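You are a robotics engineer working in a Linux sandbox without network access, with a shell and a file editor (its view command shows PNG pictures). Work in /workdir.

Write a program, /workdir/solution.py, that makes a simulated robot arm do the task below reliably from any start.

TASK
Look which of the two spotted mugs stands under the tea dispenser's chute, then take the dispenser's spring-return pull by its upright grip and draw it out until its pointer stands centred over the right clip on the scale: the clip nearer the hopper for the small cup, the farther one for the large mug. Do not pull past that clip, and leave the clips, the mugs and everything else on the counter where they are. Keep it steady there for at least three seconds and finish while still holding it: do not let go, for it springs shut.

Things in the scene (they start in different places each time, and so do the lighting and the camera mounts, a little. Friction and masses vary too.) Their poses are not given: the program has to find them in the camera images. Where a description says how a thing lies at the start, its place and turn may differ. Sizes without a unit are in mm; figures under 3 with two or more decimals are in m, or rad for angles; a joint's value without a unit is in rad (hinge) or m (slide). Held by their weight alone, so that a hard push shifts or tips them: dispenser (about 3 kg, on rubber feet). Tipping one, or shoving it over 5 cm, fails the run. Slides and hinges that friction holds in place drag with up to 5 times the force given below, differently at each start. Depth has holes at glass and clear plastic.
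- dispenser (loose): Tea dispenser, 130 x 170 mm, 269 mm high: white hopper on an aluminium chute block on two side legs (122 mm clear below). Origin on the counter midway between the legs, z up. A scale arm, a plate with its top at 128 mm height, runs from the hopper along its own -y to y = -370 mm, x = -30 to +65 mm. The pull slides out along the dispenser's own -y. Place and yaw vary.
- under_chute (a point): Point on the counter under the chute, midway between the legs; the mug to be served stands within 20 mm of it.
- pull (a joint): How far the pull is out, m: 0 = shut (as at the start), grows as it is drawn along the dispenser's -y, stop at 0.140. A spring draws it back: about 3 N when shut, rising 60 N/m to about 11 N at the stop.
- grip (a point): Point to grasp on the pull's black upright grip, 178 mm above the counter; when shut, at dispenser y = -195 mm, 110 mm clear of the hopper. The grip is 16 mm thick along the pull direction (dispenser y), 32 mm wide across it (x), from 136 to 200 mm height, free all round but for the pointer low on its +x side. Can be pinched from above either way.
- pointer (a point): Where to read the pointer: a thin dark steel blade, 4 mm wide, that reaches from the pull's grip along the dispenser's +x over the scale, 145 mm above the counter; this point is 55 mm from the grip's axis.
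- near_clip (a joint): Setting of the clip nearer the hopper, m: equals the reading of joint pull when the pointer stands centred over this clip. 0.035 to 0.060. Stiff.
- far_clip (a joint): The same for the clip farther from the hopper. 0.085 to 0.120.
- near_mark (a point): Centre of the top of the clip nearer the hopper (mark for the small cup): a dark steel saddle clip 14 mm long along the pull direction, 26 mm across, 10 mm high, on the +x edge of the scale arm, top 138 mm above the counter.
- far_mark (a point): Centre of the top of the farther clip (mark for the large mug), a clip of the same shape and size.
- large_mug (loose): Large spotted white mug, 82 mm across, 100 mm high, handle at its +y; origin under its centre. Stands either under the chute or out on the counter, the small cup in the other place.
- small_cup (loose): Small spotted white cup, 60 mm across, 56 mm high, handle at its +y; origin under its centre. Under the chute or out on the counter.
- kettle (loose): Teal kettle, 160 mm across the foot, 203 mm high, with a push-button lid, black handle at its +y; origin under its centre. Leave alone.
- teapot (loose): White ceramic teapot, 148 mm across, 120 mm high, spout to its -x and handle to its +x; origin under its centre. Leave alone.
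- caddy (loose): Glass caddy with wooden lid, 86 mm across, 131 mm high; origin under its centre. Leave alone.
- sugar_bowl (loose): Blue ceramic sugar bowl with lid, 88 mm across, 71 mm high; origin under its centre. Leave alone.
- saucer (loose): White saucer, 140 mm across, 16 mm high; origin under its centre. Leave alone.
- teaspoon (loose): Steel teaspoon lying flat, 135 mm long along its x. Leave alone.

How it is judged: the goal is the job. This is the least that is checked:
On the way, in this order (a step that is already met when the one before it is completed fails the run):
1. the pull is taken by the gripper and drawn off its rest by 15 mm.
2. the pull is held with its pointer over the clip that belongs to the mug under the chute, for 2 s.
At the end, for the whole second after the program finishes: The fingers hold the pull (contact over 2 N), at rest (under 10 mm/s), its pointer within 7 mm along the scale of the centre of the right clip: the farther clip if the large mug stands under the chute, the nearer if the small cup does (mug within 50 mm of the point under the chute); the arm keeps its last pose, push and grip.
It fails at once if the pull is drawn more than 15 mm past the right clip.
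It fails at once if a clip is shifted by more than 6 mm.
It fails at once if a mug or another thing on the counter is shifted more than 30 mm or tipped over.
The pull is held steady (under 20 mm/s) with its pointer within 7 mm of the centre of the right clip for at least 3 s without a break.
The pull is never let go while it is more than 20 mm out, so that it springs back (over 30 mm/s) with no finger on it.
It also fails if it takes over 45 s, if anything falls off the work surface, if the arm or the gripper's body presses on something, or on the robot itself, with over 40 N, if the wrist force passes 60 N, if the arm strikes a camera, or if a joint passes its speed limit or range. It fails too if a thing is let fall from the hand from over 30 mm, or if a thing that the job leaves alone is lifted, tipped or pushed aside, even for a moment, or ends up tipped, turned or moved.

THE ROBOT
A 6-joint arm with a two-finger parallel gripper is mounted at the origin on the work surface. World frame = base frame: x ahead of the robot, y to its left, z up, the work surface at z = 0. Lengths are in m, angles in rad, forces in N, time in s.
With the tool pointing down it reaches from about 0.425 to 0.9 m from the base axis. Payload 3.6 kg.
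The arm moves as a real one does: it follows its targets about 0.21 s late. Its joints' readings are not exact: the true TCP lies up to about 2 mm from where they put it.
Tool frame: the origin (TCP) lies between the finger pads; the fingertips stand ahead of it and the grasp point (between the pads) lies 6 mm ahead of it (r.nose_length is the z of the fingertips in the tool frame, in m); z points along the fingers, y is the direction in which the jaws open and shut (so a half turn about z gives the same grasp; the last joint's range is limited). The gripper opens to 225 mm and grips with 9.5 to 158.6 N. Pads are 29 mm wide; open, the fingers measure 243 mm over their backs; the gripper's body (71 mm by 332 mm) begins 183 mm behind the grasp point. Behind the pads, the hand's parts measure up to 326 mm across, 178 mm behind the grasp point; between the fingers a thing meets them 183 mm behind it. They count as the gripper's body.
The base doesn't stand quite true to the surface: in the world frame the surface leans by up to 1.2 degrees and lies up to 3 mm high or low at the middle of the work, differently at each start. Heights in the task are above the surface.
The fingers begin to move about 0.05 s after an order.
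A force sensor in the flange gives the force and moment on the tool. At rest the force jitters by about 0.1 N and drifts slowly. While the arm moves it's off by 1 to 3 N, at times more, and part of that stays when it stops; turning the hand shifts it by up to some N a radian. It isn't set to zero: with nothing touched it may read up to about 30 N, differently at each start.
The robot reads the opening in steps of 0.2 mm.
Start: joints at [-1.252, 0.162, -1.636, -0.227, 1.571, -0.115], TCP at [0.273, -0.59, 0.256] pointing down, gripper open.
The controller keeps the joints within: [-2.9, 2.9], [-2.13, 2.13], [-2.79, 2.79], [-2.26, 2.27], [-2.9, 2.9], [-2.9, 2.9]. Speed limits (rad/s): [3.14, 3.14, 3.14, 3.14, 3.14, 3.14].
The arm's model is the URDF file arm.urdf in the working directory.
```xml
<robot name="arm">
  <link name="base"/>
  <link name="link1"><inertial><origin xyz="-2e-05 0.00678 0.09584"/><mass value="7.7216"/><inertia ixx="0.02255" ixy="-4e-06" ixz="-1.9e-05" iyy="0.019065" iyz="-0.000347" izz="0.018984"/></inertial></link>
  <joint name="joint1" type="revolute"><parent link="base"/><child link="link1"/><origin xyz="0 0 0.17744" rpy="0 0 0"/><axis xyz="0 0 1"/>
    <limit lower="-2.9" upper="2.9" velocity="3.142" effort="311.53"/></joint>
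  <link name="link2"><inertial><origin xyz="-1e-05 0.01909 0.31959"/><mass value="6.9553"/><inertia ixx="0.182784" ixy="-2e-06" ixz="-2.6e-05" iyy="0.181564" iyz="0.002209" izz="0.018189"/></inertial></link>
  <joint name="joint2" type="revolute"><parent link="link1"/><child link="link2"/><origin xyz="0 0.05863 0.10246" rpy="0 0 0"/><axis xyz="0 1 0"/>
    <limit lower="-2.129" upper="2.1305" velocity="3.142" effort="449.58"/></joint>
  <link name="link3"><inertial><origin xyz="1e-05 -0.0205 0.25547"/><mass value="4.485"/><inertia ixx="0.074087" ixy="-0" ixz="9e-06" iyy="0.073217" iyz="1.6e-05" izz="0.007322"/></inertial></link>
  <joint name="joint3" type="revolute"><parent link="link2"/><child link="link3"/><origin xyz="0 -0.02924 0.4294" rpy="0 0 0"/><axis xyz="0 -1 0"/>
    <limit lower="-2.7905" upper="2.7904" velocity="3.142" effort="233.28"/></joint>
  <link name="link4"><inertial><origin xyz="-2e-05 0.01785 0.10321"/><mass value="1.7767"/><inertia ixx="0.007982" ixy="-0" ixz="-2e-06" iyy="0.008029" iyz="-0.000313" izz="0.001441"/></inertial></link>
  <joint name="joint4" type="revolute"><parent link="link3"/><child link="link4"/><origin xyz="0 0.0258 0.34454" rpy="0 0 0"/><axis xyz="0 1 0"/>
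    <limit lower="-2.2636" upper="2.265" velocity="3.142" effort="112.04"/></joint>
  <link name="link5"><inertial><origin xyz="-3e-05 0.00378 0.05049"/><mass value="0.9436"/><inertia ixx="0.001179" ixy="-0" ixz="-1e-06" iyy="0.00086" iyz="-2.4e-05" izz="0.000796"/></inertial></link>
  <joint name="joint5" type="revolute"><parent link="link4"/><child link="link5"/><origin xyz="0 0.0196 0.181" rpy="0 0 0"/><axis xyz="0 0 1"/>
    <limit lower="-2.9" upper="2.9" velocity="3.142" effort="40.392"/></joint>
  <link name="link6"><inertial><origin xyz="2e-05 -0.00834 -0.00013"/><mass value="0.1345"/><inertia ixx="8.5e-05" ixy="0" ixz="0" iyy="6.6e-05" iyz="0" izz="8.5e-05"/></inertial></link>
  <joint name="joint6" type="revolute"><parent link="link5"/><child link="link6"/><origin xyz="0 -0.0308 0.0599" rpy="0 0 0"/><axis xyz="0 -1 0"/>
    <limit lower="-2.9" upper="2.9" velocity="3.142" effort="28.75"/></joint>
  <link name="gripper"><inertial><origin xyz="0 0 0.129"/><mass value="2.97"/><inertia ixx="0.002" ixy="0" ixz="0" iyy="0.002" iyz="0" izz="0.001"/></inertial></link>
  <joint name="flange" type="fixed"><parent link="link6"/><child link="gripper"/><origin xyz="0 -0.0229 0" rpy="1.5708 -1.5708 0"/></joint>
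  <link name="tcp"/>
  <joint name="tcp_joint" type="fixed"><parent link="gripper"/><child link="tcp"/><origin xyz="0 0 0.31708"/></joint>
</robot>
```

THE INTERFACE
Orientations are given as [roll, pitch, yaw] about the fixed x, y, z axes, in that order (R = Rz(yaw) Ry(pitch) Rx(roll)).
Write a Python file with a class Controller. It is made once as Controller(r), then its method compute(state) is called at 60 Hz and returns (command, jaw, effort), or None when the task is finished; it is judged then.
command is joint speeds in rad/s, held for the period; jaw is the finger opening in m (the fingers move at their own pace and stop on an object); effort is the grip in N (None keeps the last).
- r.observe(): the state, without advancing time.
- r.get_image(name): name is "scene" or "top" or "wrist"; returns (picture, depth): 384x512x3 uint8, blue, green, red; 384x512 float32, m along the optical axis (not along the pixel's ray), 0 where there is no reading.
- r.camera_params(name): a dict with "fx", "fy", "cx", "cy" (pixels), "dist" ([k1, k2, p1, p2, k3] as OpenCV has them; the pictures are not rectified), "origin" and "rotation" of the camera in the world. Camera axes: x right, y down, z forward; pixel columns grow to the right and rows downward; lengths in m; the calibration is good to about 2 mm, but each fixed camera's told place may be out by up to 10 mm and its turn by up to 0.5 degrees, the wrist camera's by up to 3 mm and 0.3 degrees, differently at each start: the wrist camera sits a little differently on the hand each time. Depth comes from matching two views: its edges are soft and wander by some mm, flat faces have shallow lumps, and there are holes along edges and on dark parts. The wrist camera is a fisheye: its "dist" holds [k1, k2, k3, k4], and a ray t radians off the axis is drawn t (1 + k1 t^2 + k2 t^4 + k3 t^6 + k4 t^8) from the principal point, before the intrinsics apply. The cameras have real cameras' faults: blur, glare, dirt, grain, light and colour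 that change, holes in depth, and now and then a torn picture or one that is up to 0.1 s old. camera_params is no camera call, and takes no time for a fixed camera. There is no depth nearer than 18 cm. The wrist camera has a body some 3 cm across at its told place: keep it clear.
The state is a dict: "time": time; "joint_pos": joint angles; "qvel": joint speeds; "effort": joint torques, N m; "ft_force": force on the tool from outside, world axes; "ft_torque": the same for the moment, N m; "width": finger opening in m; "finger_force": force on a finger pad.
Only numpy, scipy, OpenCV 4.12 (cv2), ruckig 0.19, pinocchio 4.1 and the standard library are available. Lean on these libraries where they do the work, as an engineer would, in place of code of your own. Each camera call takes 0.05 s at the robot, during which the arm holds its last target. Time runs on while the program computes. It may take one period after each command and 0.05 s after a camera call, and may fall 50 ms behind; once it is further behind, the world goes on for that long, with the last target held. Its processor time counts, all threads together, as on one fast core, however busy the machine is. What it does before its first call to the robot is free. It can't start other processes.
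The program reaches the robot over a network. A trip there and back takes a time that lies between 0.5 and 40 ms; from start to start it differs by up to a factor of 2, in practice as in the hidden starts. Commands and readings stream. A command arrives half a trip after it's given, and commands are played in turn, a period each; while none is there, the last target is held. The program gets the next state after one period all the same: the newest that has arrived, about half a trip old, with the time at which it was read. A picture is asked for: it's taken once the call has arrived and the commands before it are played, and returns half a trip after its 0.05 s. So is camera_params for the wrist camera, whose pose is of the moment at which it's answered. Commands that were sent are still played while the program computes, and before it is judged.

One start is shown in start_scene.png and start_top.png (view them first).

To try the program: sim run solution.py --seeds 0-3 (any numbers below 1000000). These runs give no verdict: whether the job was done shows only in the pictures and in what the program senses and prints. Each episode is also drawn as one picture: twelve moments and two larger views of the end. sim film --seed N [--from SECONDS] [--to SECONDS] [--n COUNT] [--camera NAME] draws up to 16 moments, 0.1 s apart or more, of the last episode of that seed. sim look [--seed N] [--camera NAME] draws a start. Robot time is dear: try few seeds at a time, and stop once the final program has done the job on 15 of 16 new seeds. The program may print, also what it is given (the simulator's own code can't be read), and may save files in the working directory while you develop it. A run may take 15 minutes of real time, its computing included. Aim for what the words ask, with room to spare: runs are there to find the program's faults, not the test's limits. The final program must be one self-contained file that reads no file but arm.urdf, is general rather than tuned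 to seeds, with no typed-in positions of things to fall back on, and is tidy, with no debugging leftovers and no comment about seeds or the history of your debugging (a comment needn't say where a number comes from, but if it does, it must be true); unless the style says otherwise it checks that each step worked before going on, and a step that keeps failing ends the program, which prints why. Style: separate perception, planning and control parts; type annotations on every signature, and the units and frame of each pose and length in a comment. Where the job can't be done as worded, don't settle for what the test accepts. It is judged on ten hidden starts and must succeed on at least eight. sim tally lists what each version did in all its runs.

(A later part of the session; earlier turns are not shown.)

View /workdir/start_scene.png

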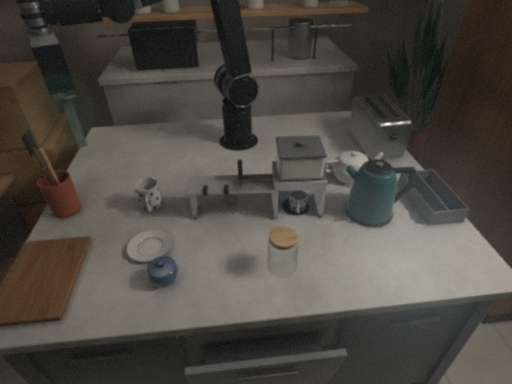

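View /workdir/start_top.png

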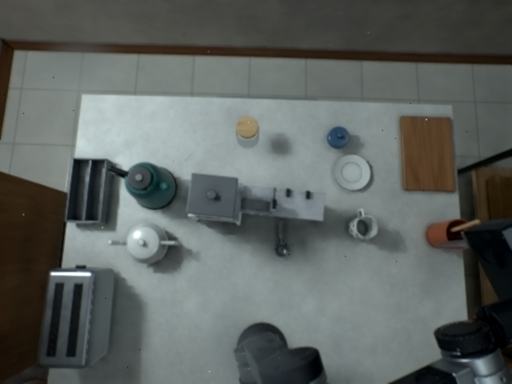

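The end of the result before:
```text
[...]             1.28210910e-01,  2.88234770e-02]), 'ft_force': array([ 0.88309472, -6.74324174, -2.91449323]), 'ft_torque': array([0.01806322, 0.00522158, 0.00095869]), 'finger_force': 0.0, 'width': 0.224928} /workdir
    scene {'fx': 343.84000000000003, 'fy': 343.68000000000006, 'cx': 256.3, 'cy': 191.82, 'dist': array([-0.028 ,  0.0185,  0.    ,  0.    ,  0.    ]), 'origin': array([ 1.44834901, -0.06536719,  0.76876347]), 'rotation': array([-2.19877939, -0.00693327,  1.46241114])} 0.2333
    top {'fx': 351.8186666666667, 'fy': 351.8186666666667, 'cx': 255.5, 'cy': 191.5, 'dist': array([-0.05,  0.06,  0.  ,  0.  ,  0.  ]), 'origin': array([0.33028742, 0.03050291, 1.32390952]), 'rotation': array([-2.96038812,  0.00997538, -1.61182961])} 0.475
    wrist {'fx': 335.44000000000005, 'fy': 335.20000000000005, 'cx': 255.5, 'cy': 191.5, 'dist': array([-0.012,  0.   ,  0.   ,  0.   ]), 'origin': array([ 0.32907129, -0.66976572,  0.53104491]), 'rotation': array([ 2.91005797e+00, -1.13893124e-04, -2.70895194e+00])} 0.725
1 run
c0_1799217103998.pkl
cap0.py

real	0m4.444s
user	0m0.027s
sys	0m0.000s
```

```bash
cd /workdir; cat > dev/v0.py <<'E'
import pickle,glob,cv2,numpy as np,pinocchio as pin
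from scipy.spatial.transform import Rotation as Ro
np.set_printoptions(precision=4,suppress=True)
d=pickle.load(open(glob.glob('dev/c0*')[0],'rb'))
m=pin.buildModelFromUrdf('arm.urdf');da=m.createData();pin.framesForwardKinematics(m,da,d['st']['joint_pos'])
T=da.oMf[m.getFrameId('tcp')];print(T)
p=d['wrist'][1];print(T.inverse()*pin.SE3(Ro.from_euler('xyz',p['rotation']).as_matrix(),p['origin']))
rows=[]
for n in ['scene','top','wrist']:
    (im,dp)=d[n][0][0];p=d[n][1]
    uv=np.stack(np.meshgrid(np.arange(512.),np.arange(384.)),-1).reshape(-1,1,2)
    K=np.array([[p['fx'],0,p['cx']],[0,p['fy'],p['cy']],[0,0,1]])
    xy=(cv2.fisheye.undistortPoints if n=='wrist' else cv2.undistortPoints)(uv,K,p['dist']).reshape(384,512,2)
    P=np.dstack([xy*dp[...,None],dp])@Ro.from_euler('xyz',p['rotation']).as_matrix().T+p['origin']
    z=cv2.applyColorMap(np.clip((P[...,2]+.02)/.3*255,0,255).astype('u1'),cv2.COLORMAP_TURBO);z[dp==0]=0
    rows.append(np.hstack([np.clip(im*2.,0,255).astype('u1'),z]))
cv2.imwrite('pics/m.png',cv2.resize(np.vstack(rows),None,fx=1.5,fy=1.5))
E
python dev/v0.py
```

View /workdir/pics/m.png

```text
  R =
    0.420304    -0.907383 -0.000292243
   -0.907383    -0.420304  0.000878772
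-0.000920214 -0.000104175           -1
  p =   0.27313 -0.589546  0.255025

  R =
 -0.00113948    -0.973525    -0.228576
    0.999999  -0.00115892 -4.91838e-05
-0.000217019    -0.228576     0.973526
  p =  0.0960477 -0.0170721  -0.276106
```

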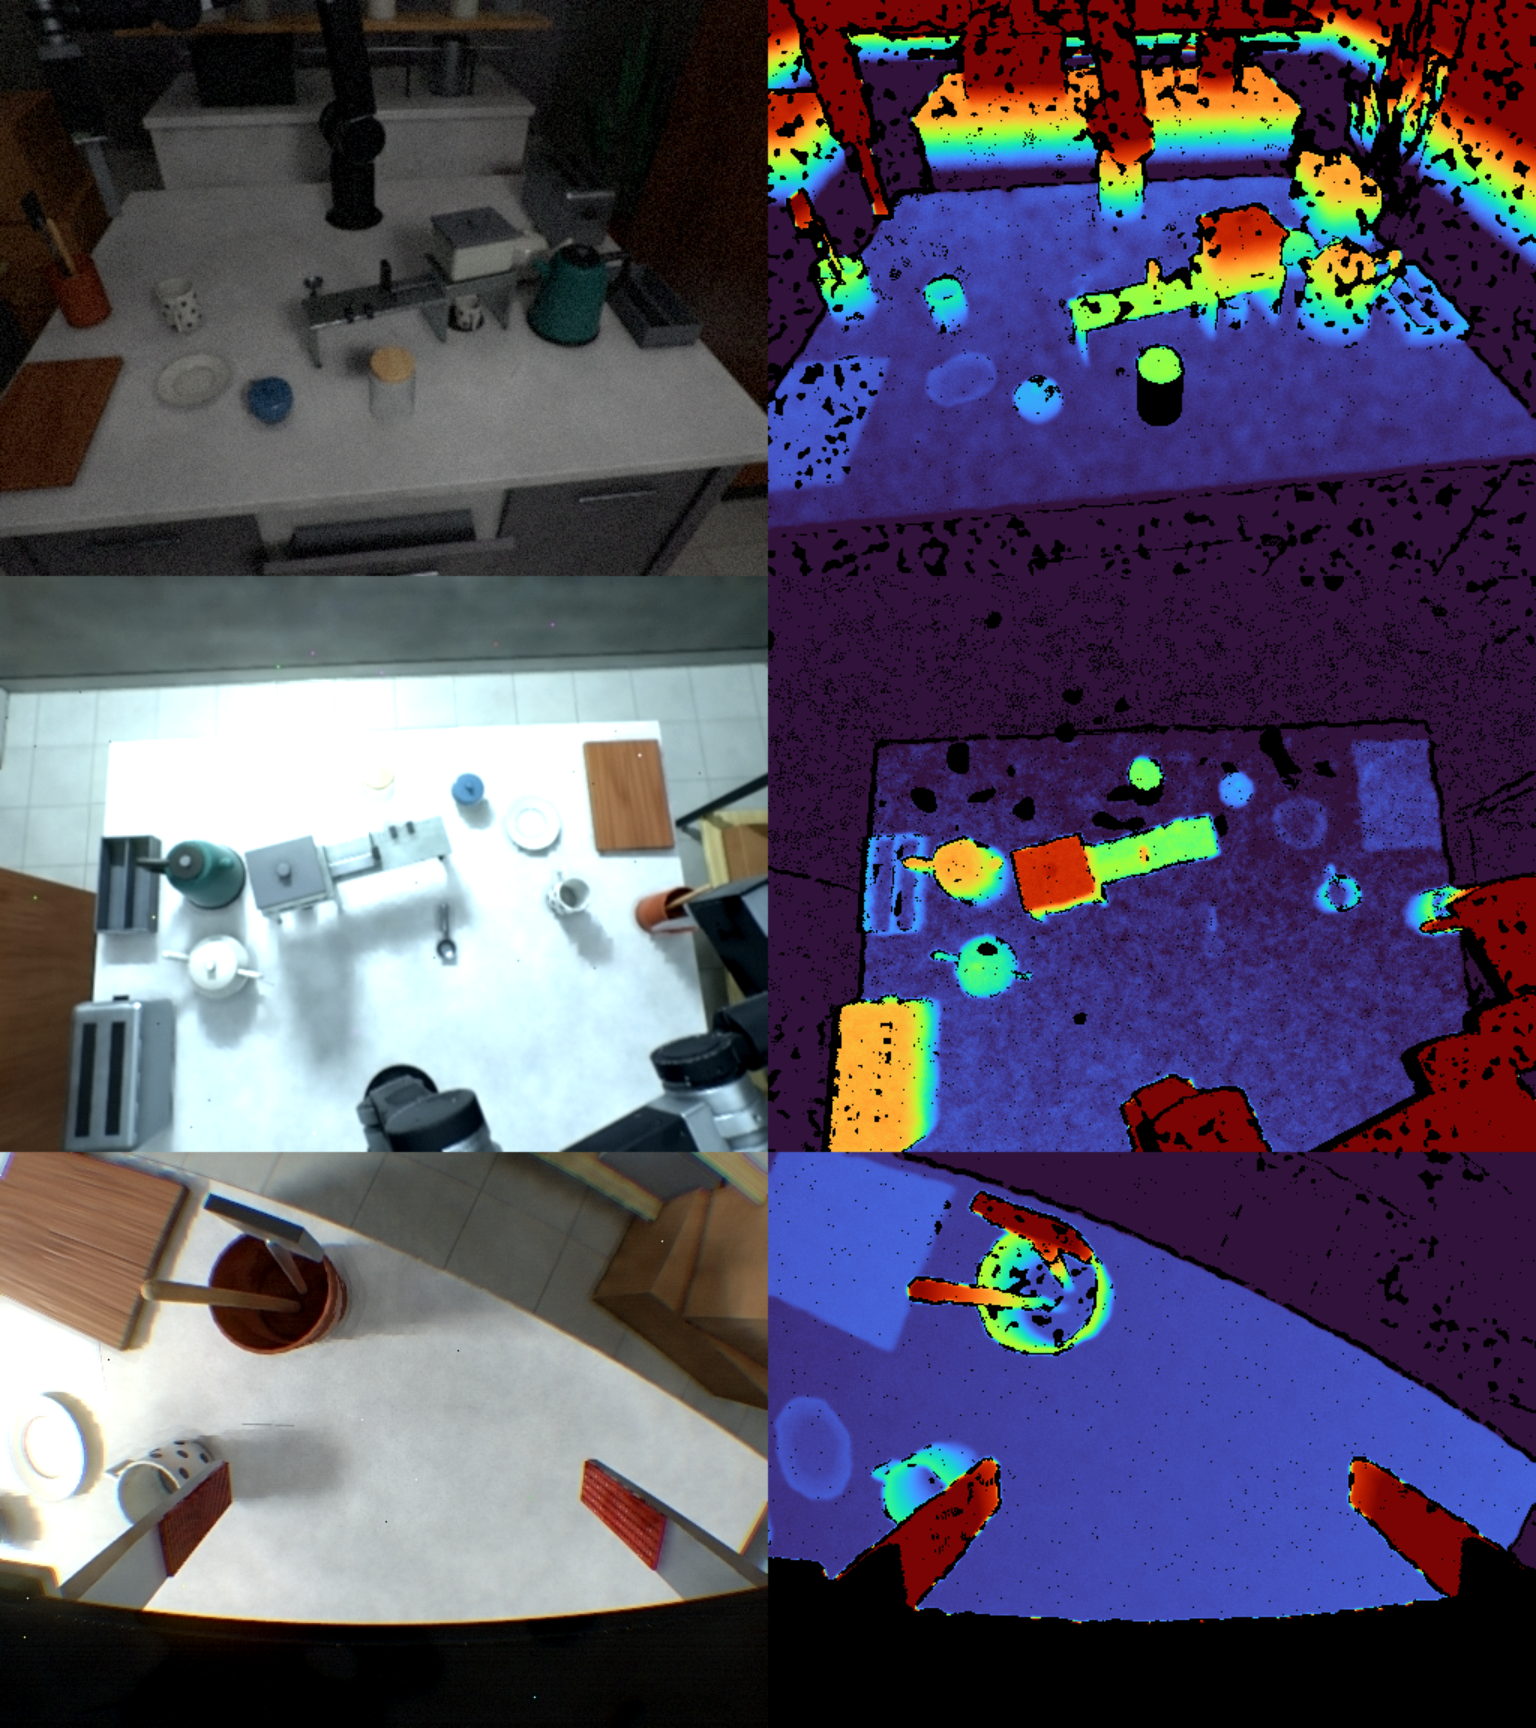

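```bash
cd /workdir; cat > solution.py <<'E'
"""Draw a tea dispenser's pull out to the clip that belongs to the mug under its chute.

Frames: "world" is the robot's base frame. "dispenser" has its origin on the counter midway between
the legs, z along the counter's normal, and the pull slides along its -y. Lengths are in m, angles in
rad, forces in N and times in s.
"""
from __future__ import annotations

from dataclasses import dataclass
from typing import Any, Generator, Optional

import cv2
import numpy as np
import pinocchio as pin
from ruckig import InputParameter, Ruckig, Trajectory
from scipy import ndimage

Array = np.ndarray
State = dict[str, Any]
Command = tuple[Array, float, Optional[float]]  # joint speeds (rad/s), jaw (m), effort (N)
Step = Generator[Command, None, Any]

PERIOD = 1 / 60  # s

# The dispenser, in its own frame (m).
HOPPER_TOP = 0.269
PLATE_TOP = 0.128
PLATE_X = (-0.030, 0.065)
PLATE_END_Y = -0.370
GRIP_SHUT = np.array([0.0, -0.195, 0.178])


class Failure(Exception):
    """A step did not work; the message says why."""


@dataclass
class View:
    grey: Array
    depth: Array
    points: Array
    pose: pin.SE3
    matrix: Array
    dist: Array
    fisheye: bool


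class Camera:
    def __init__(self, robot: Any, name: str) -> None:
        self.robot, self.name, self.fisheye = robot, name, name == "wrist"
        p = robot.camera_params(name)
        self.matrix = np.array([[p["fx"], 0, p["cx"]], [0, p["fy"], p["cy"]], [0, 0, 1.0]])
        self.dist = np.asarray(p["dist"], float)
        pixels = np.dstack(np.meshgrid(np.arange(512.0), np.arange(384.0))).reshape(-1, 1, 2)
        undistort = cv2.fisheye.undistortPoints if self.fisheye else cv2.undistortPoints
        flat = undistort(pixels, self.matrix, self.dist).reshape(384, 512, 2)
        self.rays = np.dstack([flat, np.ones((384, 512))])

    def look(self, count: int = 3) -> View:
        shots = [self.robot.get_image(self.name) for _ in range(count)]
        p = self.robot.camera_params(self.name)
        pose = pin.SE3(pin.rpy.rpyToMatrix(np.asarray(p["rotation"], float)), np.asarray(p["origin"], float))
        grey = np.median([cv2.cvtColor(s[0], cv2.COLOR_BGR2GRAY) for s in shots], axis=0).astype(np.float32)
        depths = np.sort([s[1] for s in shots], axis=0)
        holes = (depths == 0).sum(axis=0)
        depth = np.take_along_axis(depths, ((holes + count) // 2).clip(max=count - 1)[None], axis=0)[0]
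        points = (self.rays * depth[..., None])[depth > 0] @ pose.rotation.T + pose.translation
        return View(grey, depth, points, pose, self.matrix, self.dist, self.fisheye)


def to_frame(frame: pin.SE3, points: Array) -> Array:
    return (points - frame.translation) @ frame.rotation


def fit_level(points: Array, bands: tuple[float, ...]) -> Array:
    basis = np.column_stack([points[:, :2], np.ones(len(points))])
    plane = np.array([0.0, 0.0, np.median(points[:, 2])])
    for band in bands:
        near = np.abs(basis @ plane - points[:, 2]) < band
        plane = np.linalg.lstsq(basis[near], points[near, 2], rcond=None)[0]
    return plane


def find_counter(view: View) -> pin.SE3:
    points = view.points[::7]
    a, b, c = fit_level(points[np.abs(points[:, 2]) < 0.05], (0.03, 0.012, 0.006, 0.005))
    tilt = pin.Quaternion.FromTwoVectors(np.array([0.0, 0, 1]), np.array([-a, -b, 1.0]))
    return pin.SE3(tilt.matrix(), np.array([0, 0, c]))


def planar(x: float, y: float, yaw: float) -> pin.SE3:
    return pin.SE3(pin.rpy.rpyToMatrix(0.0, 0.0, yaw), np.array([x, y, 0.0]))


CELL = 0.005
MAP_LOW = np.array([-0.1, -1.0])
MAP_SHAPE = (280, 400)


def height_map(points: Array) -> Array:
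    cells = np.floor((points[:, :2] - MAP_LOW) / CELL).astype(int)
    inside = np.all((cells >= 0) & (cells < MAP_SHAPE), axis=1)
    heights = np.full(MAP_SHAPE, -1.0)
    np.maximum.at(heights, tuple(cells[inside].T), points[inside, 2])
    return heights


def find_dispenser(view: View, counter: pin.SE3) -> pin.SE3:
    heights = height_map(to_frame(counter, view.points))
    lids, count = ndimage.label(ndimage.binary_opening(np.abs(heights - 0.255) < 0.02, np.ones((3, 3))))
    plate = np.abs(heights - PLATE_TOP - 0.005) < 0.018
    xs, ys = np.meshgrid(np.linspace(*PLATE_X, 12), np.linspace(PLATE_END_Y, -0.1, 30))
    yaws = np.radians(np.arange(-180, 180, 1.0))
    turned = np.exp(1j * yaws)[:, None] * (xs + 1j * ys).ravel()
    best = (0.0, None)
    for label in range(1, count + 1):
        cells = np.argwhere(lids == label)
        if not 0.008 < len(cells) * CELL**2 < 0.03:
            continue
        rect = cv2.minAreaRect(cells.astype(np.float32))
        centre = MAP_LOW + (np.array(rect[0]) + 0.5) * CELL
        at = (np.array([turned.real, turned.imag]) + (centre - MAP_LOW)[:, None, None]) / CELL - 0.5
        score = ndimage.map_coordinates(plate.astype(float), at, order=1).mean(axis=1)
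        print(rect, score.max(), np.degrees(yaws[score.argmax()]))
        if score.max() > best[0]:
            best = (score.max(), planar(*centre, yaws[score.argmax()]))
    if best[0] < 0.6:
        raise Failure("no dispenser in the top camera's picture")
    return counter * best[1]


class Arm:
    def __init__(self) -> None:
        self.model = pin.buildModelFromUrdf("arm.urdf")
        self.data = self.model.createData()
        self.tcp = self.model.getFrameId("tcp")

    def pose(self, q: Array) -> pin.SE3:
        pin.framesForwardKinematics(self.model, self.data, q)
        return self.data.oMf[self.tcp].copy()

    def solve(self, goal: pin.SE3, q: Array) -> Array:
        for _ in range(100):
            error = pin.log6(self.pose(q).actInv(goal)).vector
            if np.linalg.norm(error) < 1e-6:
                return q
            jacobian = pin.computeFrameJacobian(self.model, self.data, q, self.tcp)
            step = np.linalg.solve(jacobian.T @ jacobian + 1e-6 * np.eye(6), jacobian.T @ error)
            q = q + step * min(1.0, 0.2 / np.abs(step).max())
        raise Failure("pose out of reach")


def profile(start: Array, goal: Array, speed: float, acceleration: float) -> list[Array]:
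    n = len(start)
    request = InputParameter(n)
    request.current_position, request.target_position = list(start), list(goal)
    request.max_velocity, request.max_acceleration, request.max_jerk = [speed] * n, [acceleration] * n, [5 * acceleration] * n
    path = Trajectory(n)
    Ruckig(n).calculate(request, path)
    return [np.array(path.at_time(min(t, path.duration))[0]) for t in np.arange(PERIOD, path.duration + PERIOD, PERIOD)]

DOWN = np.diag([1.0, -1, -1])
E
cat > dev/cap1.py <<'E'
import pickle,time
class Rec:
    def __init__(s,r): s.r=r; s.log=[]; s.nose_length=r.nose_length
    def observe(s): return s.r.observe()
    def get_image(s,n): x=s.r.get_image(n); s.log.append(('img',n,x)); return x
    def camera_params(s,n): x=s.r.camera_params(n); s.log.append(('par',n,x)); return x
class Controller:
    def __init__(s,r):
        s.arm=Arm(); s.r=Rec(r); s.st=r.observe(); s.q=s.st['joint_pos'].copy(); s.g=s.run()
    def go(s,T,v=1.2,a=2.5):
        for q in profile(s.q,s.arm.solve(T,s.q),v,a):
            d=(q-s.q)/PERIOD; s.q=q; yield d,0.07,20
    def wait(s,t):
        for _ in range(int(t*60)): yield np.zeros(6),0.07,20
    def run(s):
        c={n:Camera(s.r,n) for n in ['top','scene','wrist']}
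        top=c['top'].look(); c['scene'].look()
        D=find_dispenser(top,find_counter(top)); print(D.translation, s.st['time'])
        T=s.arm.pose(s.q); T.translation[2]=0.38
        yield from s.go(T)
        yield from s.go(D*pin.SE3(DOWN,np.array([0,-.22,.36])))
        for z,y in ((.33,-.2),(.25,-.22)):
            yield from s.go(D*pin.SE3(DOWN,np.array([0,y,z])))
            for k in range(4):
                yield from s.wait(.2); print(s.st['time'],np.round((s.arm.pose(s.st['joint_pos']).translation-s.arm.pose(s.q).translation)*1e3,2))
            c['wrist'].look()
        pickle.dump(s.r.log,open(f'/workdir/dev/c1_{int(time.time()*1000)}.pkl','wb'))
    def compute(s,st):
        s.st=st; return next(s.g,None)
E
cat > dev/t.py <<'E'
import sys;sys.path.insert(0,'.')
from solution import *
import pickle,glob
d=pickle.load(open(glob.glob('dev/c0*')[0],'rb'))
class R:
    def get_image(s,n): d[n][0].append(d[n][0].pop(0)); return d[n][0][0]
    def camera_params(s,n): return d[n][1]
v=Camera(R(),'top').look();C=find_counter(v);print(C);print(find_dispenser(v,C))
E
python dev/t.py && cat solution.py dev/cap1.py > dev/run1.py && sim run dev/run1.py --seeds 0-2
```

```text
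  R =
   0.999809 6.40622e-05   0.0195324
6.40622e-05    0.999978 -0.00655889
 -0.0195324  0.00655889    0.999788
  p =           0           0 -0.00237771

((122.98410034179688, 248.07562255859375), (25.648303985595703, 30.232036590576172), 11.888657569885254) 0.8166254421626152 14.0
  R =
   0.970126   -0.241814   0.0195324
   0.241979    0.970259 -0.00655889
 -0.0173655   0.0110894    0.999788
  p =   0.517337   0.242906 -0.0108912

seed 0: ran (7.85 s, 0.11 s of it while the program computed)
  peaks (forces smoothed over 0.04 s; joint_speed as a share of its limit): {'wrist_N': 4.95, 'joint_speed': 0.37}
  printed:
    ((120.96107482910156, 236.68406677246094), (29.82785987854004, 25.41047477722168), 75.3791275024414) 0.7985846938966956 -13.0
    [0.50730682 0.18591119 0.0082246 ] 0.0
    3.8583 [-0.21 -1.06  1.6 ]
    4.0583 [ 0.14 -0.21  0.66]
    4.2583 [ 0.2  -0.1   0.51]
    4.4583 [ 0.21 -0.07  0.49]
    5.725 [0.72 1.36 4.26]
    5.925 [0.46 0.27 1.71]
    6.125 [0.35 0.02 0.77]
    6.325 [ 0.31 -0.02  0.52]
seed 1: ran (7.9 s, 0.12 s of it while the program computed)
  peaks (forces smoothed over 0.04 s; joint_speed as a share of its limit): {'wrist_N': 4.79, 'joint_speed': 0.38}
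  printed:
    ((122.89999389648438, 247.29998779296875), (25.670063018798828, 30.678855895996094), 10.30484676361084) 0.8090034252722712 13.0
    [ 0.51691664  0.23902873 -0.01090218] 0.0
    3.9667 [ 0.43 -1.02  1.46]
    4.1667 [ 0.32 -0.22  0.73]
    4.3667 [ 0.27 -0.11  0.55]
    4.5667 [ 0.26 -0.07  0.52]
    5.8083 [0.55 1.9  3.9 ]
    6.0083 [0.48 0.66 1.33]
    6.2083 [0.42 0.38 0.72]
    6.4083 [0.37 0.33 0.55]
seed 2: ran (7.73 s, 0.12 s of it while the program computed)
  peaks (forces smoothed over 0.04 s; joint_speed as a share of its limit): {'wrist_N': 4.88, 'joint_speed': 0.37}
  printed:
    ((127.4411849975586, 232.26470947265625), (29.83188247680664, 25.951313018798828), 75.96376037597656) 0.79482453251425 -11.0
    [0.53968234 0.16377349 0.00802073] 0.0
    3.8 [ 0.04 -1.05  1.48]
    4.0 [ 0.26 -0.24  0.55]
    4.2 [ 0.26 -0.13  0.37]
    4.4 [ 0.19 -0.09  0.76]
    5.6417 [0.69 1.31 3.7 ]
    5.8417 [0.45 0.16 1.26]
    6.0417 [ 0.34 -0.1   0.66]
    6.2417 [ 0.3  -0.12  0.52]
seed 0 drawn, picture: /workdir/pics/film_4_0.png
seed 1 drawn, picture: /workdir/pics/film_4_1.png
seed 2 drawn, picture: /workdir/pics/film_4_2.png
3 run
```

```bash
cd /workdir; cat > dev/v1.py <<'E'
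import sys;sys.path.insert(0,'.')
from solution import *
import pickle,glob
class Play:
    def __init__(s,f): s.log=pickle.load(open(f,'rb'))
    def nxt(s,k,n):
        for i,e in enumerate(s.log):
            if e[:2]==(k,n): return s.log.pop(i)[2]
    def get_image(s,n): return s.nxt('img',n)
    def camera_params(s,n): return s.nxt('par',n)
def ortho(v,D,z):
    x,y=np.meshgrid(np.arange(-.06,.1,.0005),np.arange(-.39,-.07,.0005),indexing='ij')
    P=np.dstack([x,y,x*0+z]).reshape(-1,3)@D.rotation.T+D.translation
    P=to_frame(v.pose,P)
    uv=cv2.fisheye.distortPoints((P[:,:2]/P[:,2:]).reshape(-1,1,2),v.matrix,v.dist).reshape(*x.shape,2).astype('f4')
    return cv2.remap(v.grey,uv,None,cv2.INTER_LINEAR),uv
if __name__=='__main__':
  rows=[];r2=[]
  for f in sorted(glob.glob('dev/c1*')):
    r=Play(f);c={n:Camera(r,n) for n in ['top','scene','wrist']}
    top=c['top'].look();sc=c['scene'].look();D=find_dispenser(top,find_counter(top))
    w1=c['wrist'].look();w=c['wrist'].look()
    g,uv=ortho(w,D,.128)
    H=np.zeros((384,512),'f4');H[w.depth>0]=to_frame(D,w.points)[:,2]
    h=cv2.remap(H,uv,None,cv2.INTER_NEAREST)
    h=cv2.applyColorMap(np.clip((h-.11)/.05*255,0,255).astype('u1'),cv2.COLORMAP_TURBO)
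    rows.append(np.hstack([cv2.cvtColor(g.astype('u1'),8),h]))
    r2.append(np.hstack([w1.grey,w.grey,sc.grey*2]).clip(0,255).astype('u1'))
  cv2.imwrite('pics/m.png',np.vstack(rows));cv2.imwrite('pics/m2.png',np.vstack(r2))
E
python dev/v1.py
```

View /workdir/pics/m.png

View /workdir/pics/m2.png

```text
((127.4411849975586, 232.26470947265625), (29.83188247680664, 25.951313018798828), 75.96376037597656) 0.79482453251425 -11.0
((122.89999389648438, 247.29998779296875), (25.670063018798828, 30.678855895996094), 10.30484676361084) 0.8090034252722712 13.0
((120.96107482910156, 236.68406677246094), (29.82785987854004, 25.41047477722168), 75.3791275024414) 0.7985846938966956 -13.0
```

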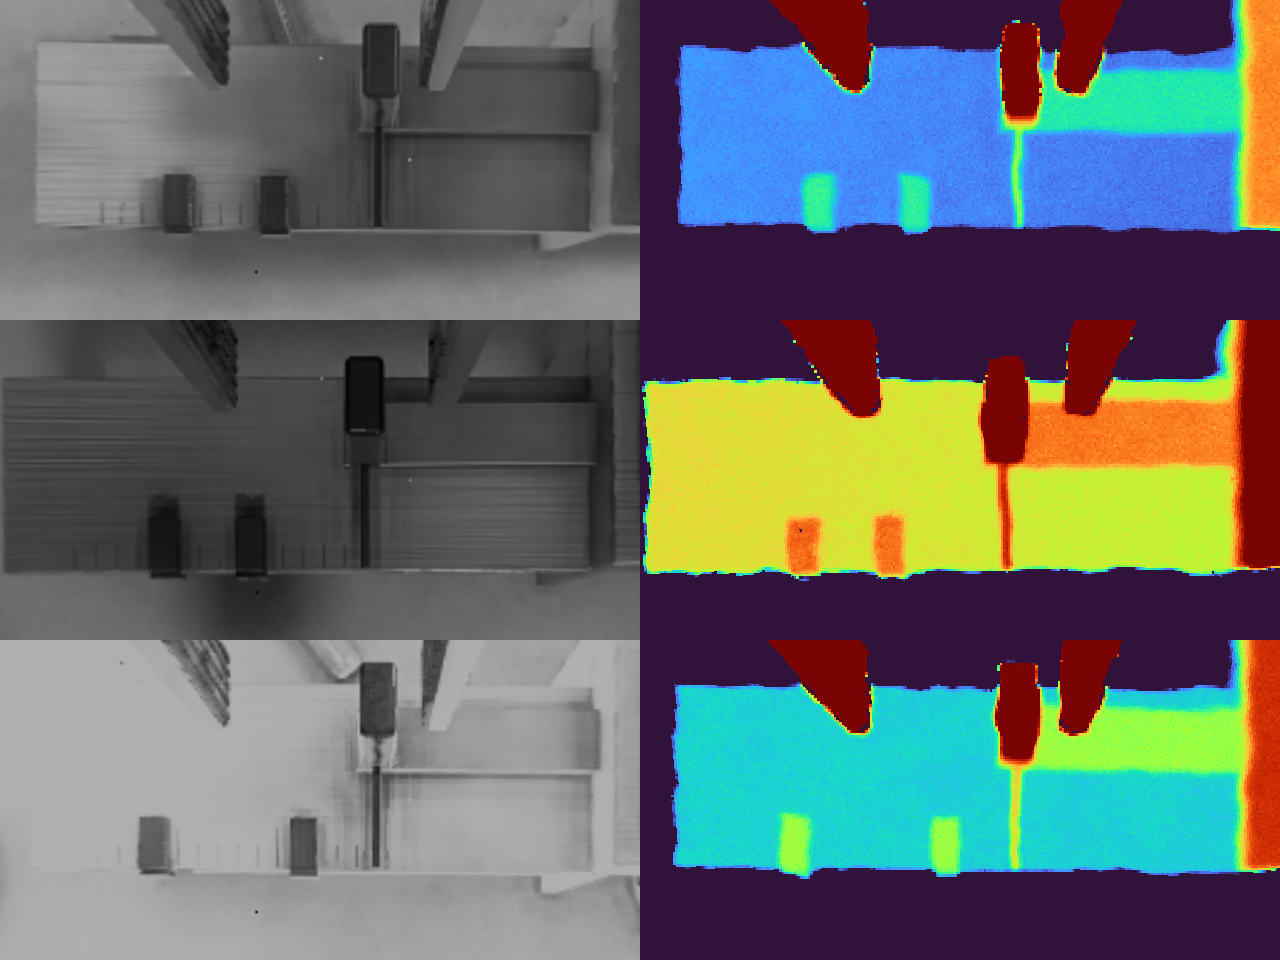

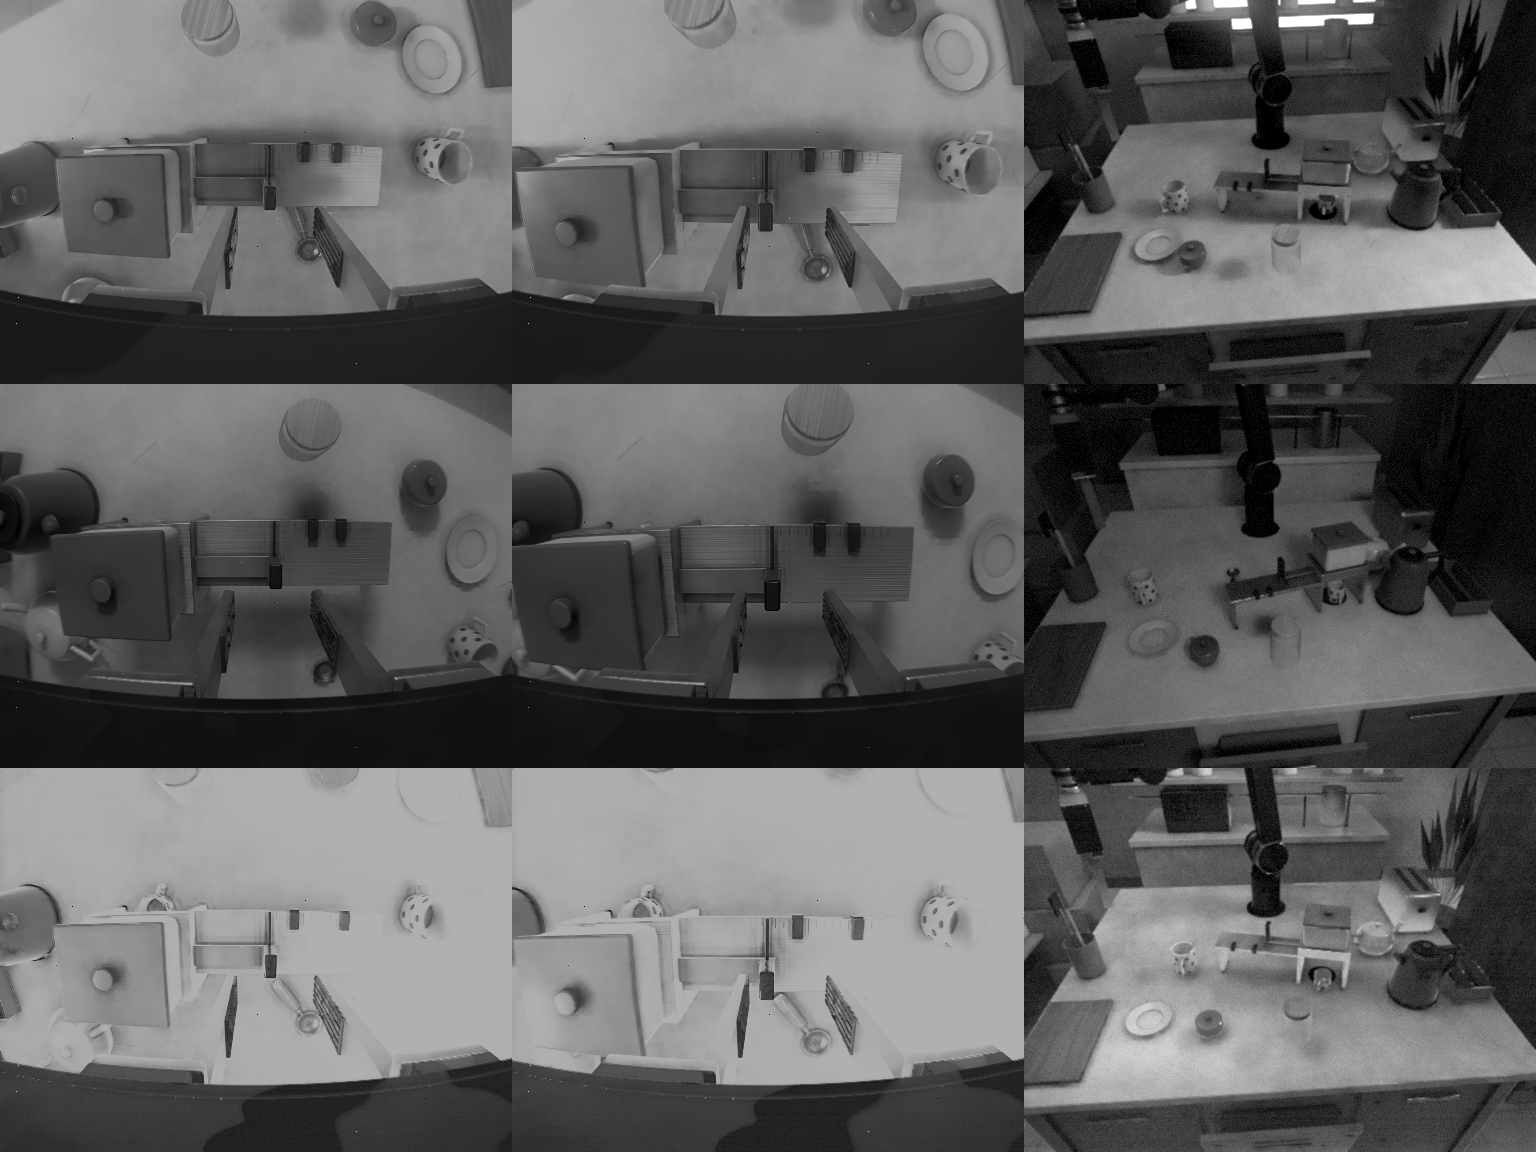

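```bash
cd /workdir; cat > dev/cap2.py <<'E'
import pickle,time
class Controller:
    def __init__(s,r):
        log=[]
        for n in ['top','scene']:
            log+= [('par',n,r.camera_params(n))]*2+[('img',n,r.get_image(n)) for _ in range(5)]
        pickle.dump(log,open(f'/workdir/dev/c2_{int(time.time()*1000)}.pkl','wb'))
    def compute(s,st): return None
E
sim run dev/cap2.py --seeds 6-11 | grep seed
cat > dev/v2.py <<'E'
from v1 import *
rows=[]
for f in sorted(glob.glob('dev/c[12]*pkl')):
    r=Play(f);c={n:Camera(r,n) for n in ['top','scene']}
    top=c['top'].look();sc=c['scene'].look();C=find_counter(top);D=find_dispenser(top,C)
    C2=find_counter(sc);D2=C2*C.inverse()*D
    P=to_frame(D2,sc.points)
    def plot(a,b):
        im=np.full((300,300,3),255,'u1')
        for k in (0,.056,.1,.122): cv2.line(im,(0,int(280-k*1500)),(300,int(280-k*1500)),(200,200,255))
        for u,v in zip(a,b): cv2.circle(im,(int(150+u*1500),int(280-v*1500)),1,(0,0,0),-1)
        return im
    m=(abs(P[:,1])<.045)&(abs(P[:,0])<.12);m2=(abs(P[:,1])<.1)&(abs(P[:,0])<.1)&(P[:,2]>.02)&(P[:,2]<.11)
    o=to_frame(sc.pose,D2.translation+[0,0,.06]);u,v=(sc.matrix@(o/o[2]))[:2].astype(int)
    H=np.zeros((384,512),'f4');H[sc.depth>0]=P[:,2]
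    cr=lambda a:cv2.resize(a[v-30:v+30,u-30:u+30],(300,300),interpolation=0)
    rows.append(np.hstack([cv2.cvtColor(cr(sc.grey*2).clip(0,255).astype('u1'),8),cv2.applyColorMap(cr(H/.15*255).clip(0,255).astype('u1'),20),plot(P[m,0],P[m,2])]))
rows.append(rows[0]*0)
cv2.imwrite('pics/m.png',np.hstack([np.vstack(rows[:5]),np.vstack(rows[5:10])]))
E
python dev/v2.py
```

View /workdir/pics/m.png

```text
seed 6: ran (1.88 s)
seed 7: ran (1.9 s)
seed 8: ran (1.96 s)
seed 9: ran (1.94 s)
seed 10: ran (1.92 s)
seed 11: ran (1.91 s)
((127.4411849975586, 232.26470947265625), (29.83188247680664, 25.951313018798828), 75.96376037597656) 0.79482453251425 -11.0
((122.89999389648438, 247.29998779296875), (25.670063018798828, 30.678855895996094), 10.30484676361084) 0.8090034252722712 13.0
((120.96107482910156, 236.68406677246094), (29.82785987854004, 25.41047477722168), 75.3791275024414) 0.7985846938966956 -13.0
((121.05172729492188, 240.87930297851562), (29.361013412475586, 25.133024215698242), 86.633544921875) 0.8368829768447206 -3.0000000000000004
((141.16998291015625, 238.30999755859375), (26.16295051574707, 29.415645599365234), 8.130102157592773) 0.8218205832693182 9.0
((124.90574645996094, 247.53689575195312), (25.259469985961914, 30.42000961303711), 5.19442892074585) 0.8021636807620401 9.0
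((140.15383911132812, 245.7307891845703), (29.520265579223633, 24.930980682373047), 82.87498474121094) 0.7799451092231183 -6.000000000000001
((135.32432556152344, 228.94595336914062), (29.263019561767578, 24.659847259521484), 80.53767395019531) 0.7754965251626743 -9.0
((117.93952941894531, 242.12184143066406), (29.952579498291016, 25.321613311767578), 77.73522186279297) 0.8099128299013387 -12.000000000000002
```

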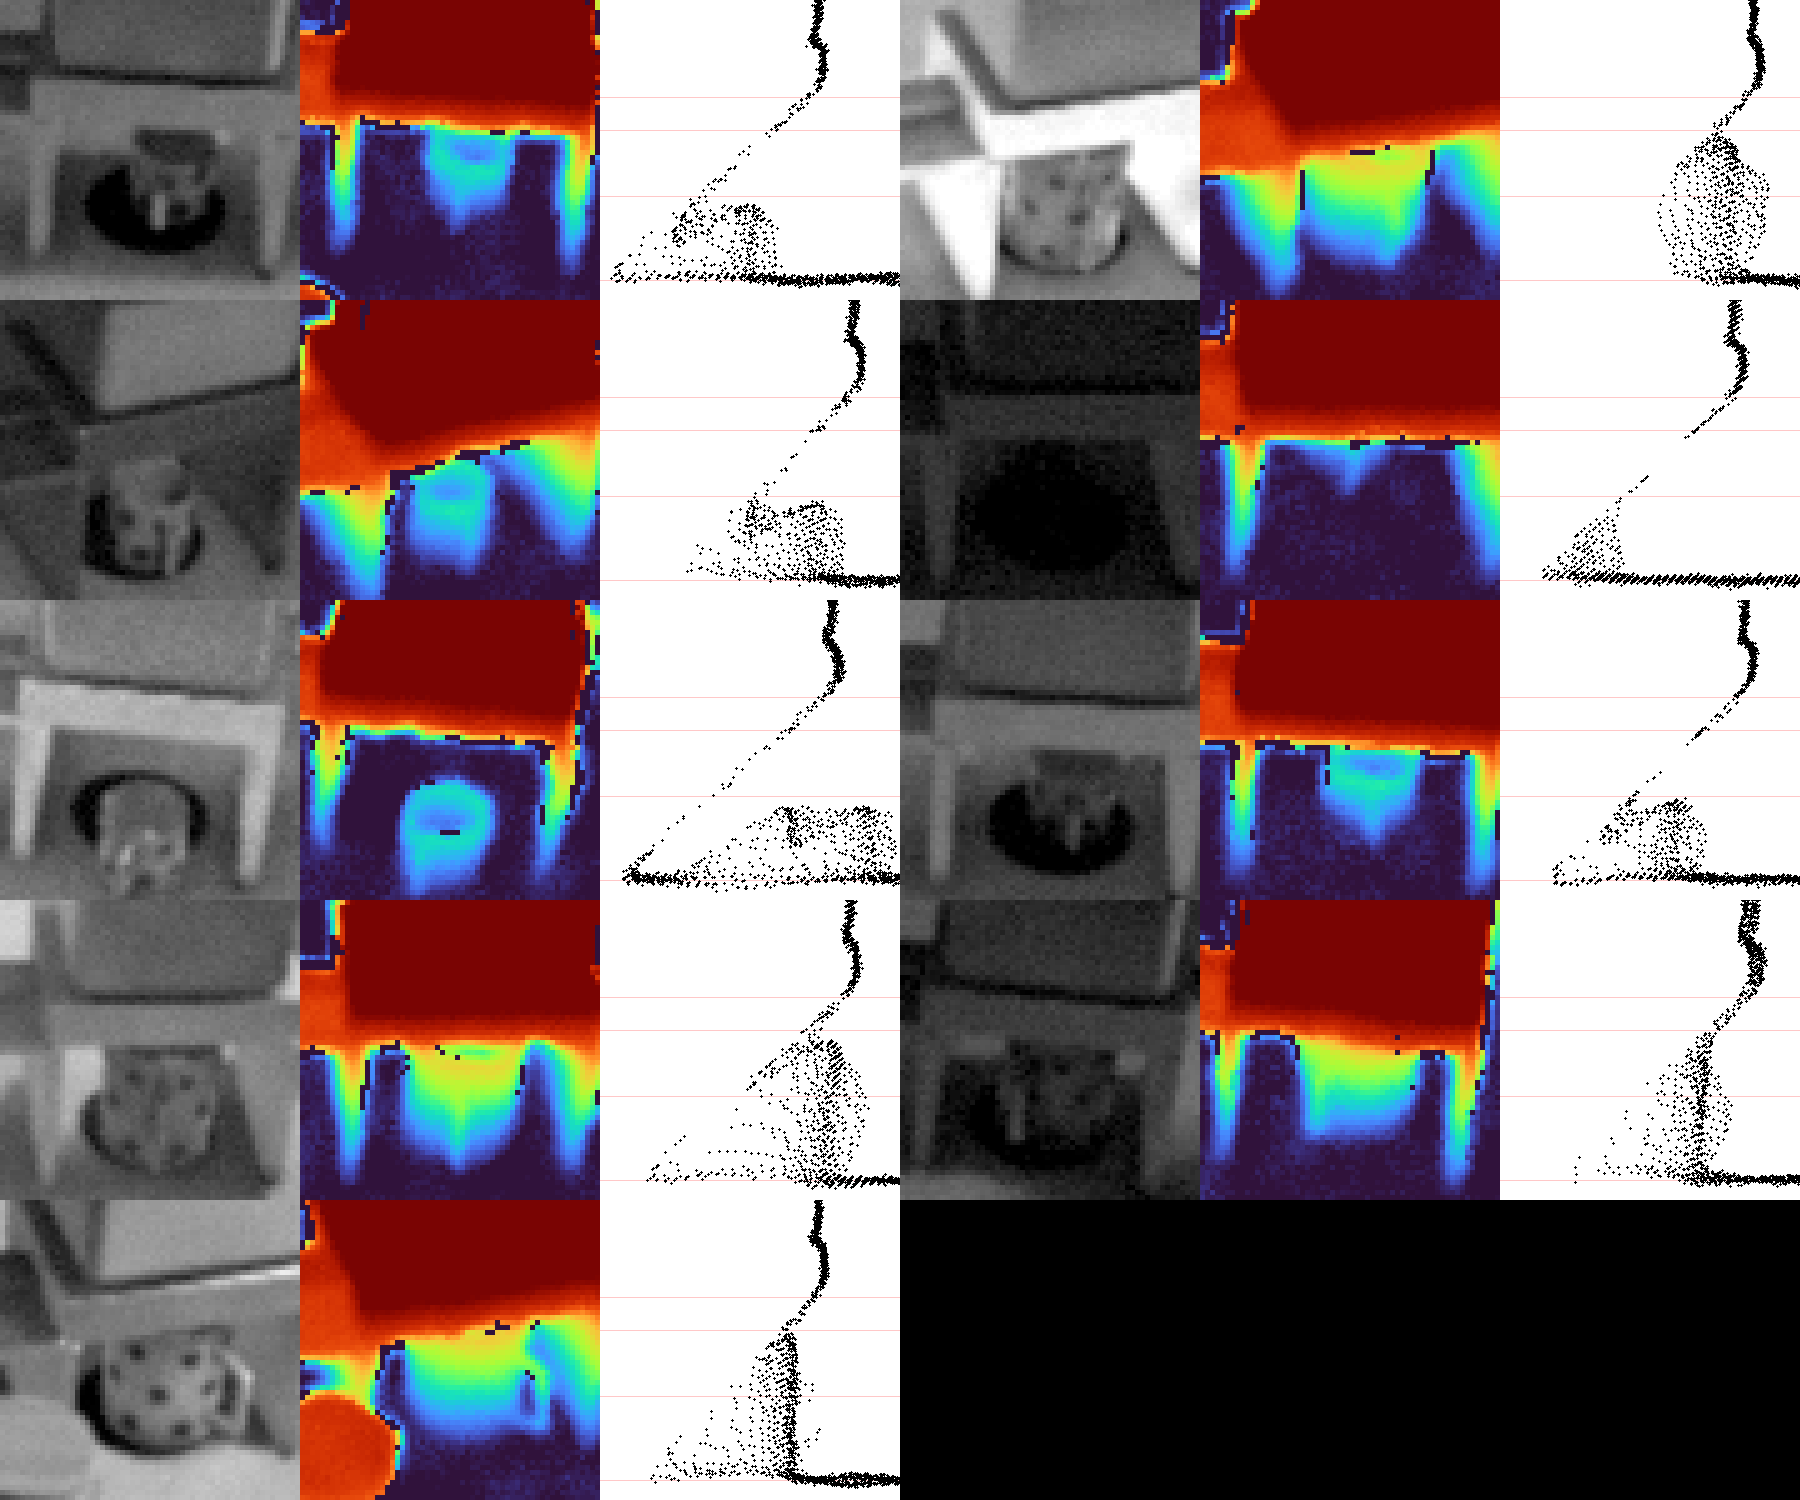

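```bash
cd /workdir; cat > dev/v3.py <<'E'
from v1 import *
import solution; solution.print=lambda *a:None
rows=[]
for f in sorted(glob.glob('dev/c[12]*pkl')):
    r=Play(f);c={n:Camera(r,n) for n in ['top','scene']}
    top=c['top'].look();C=find_counter(top)
    H=np.zeros((384,512),'f4');H[top.depth>0]=to_frame(C,top.points)[:,2]
    h=cv2.applyColorMap((H/.15*255).clip(0,255).astype('u1'),20);h[top.depth==0]=255
    rows.append(np.hstack([cv2.cvtColor(top.grey.astype('u1'),8)[90:300,100:],h[90:300,100:]]))
rows.append(rows[0]*0)
cv2.imwrite('pics/m.png',cv2.resize(np.hstack([np.vstack(rows[:5]),np.vstack(rows[5:10])]),None,fx=1.2,fy=1.2))
E
python dev/v3.py
```

View /workdir/pics/m.png

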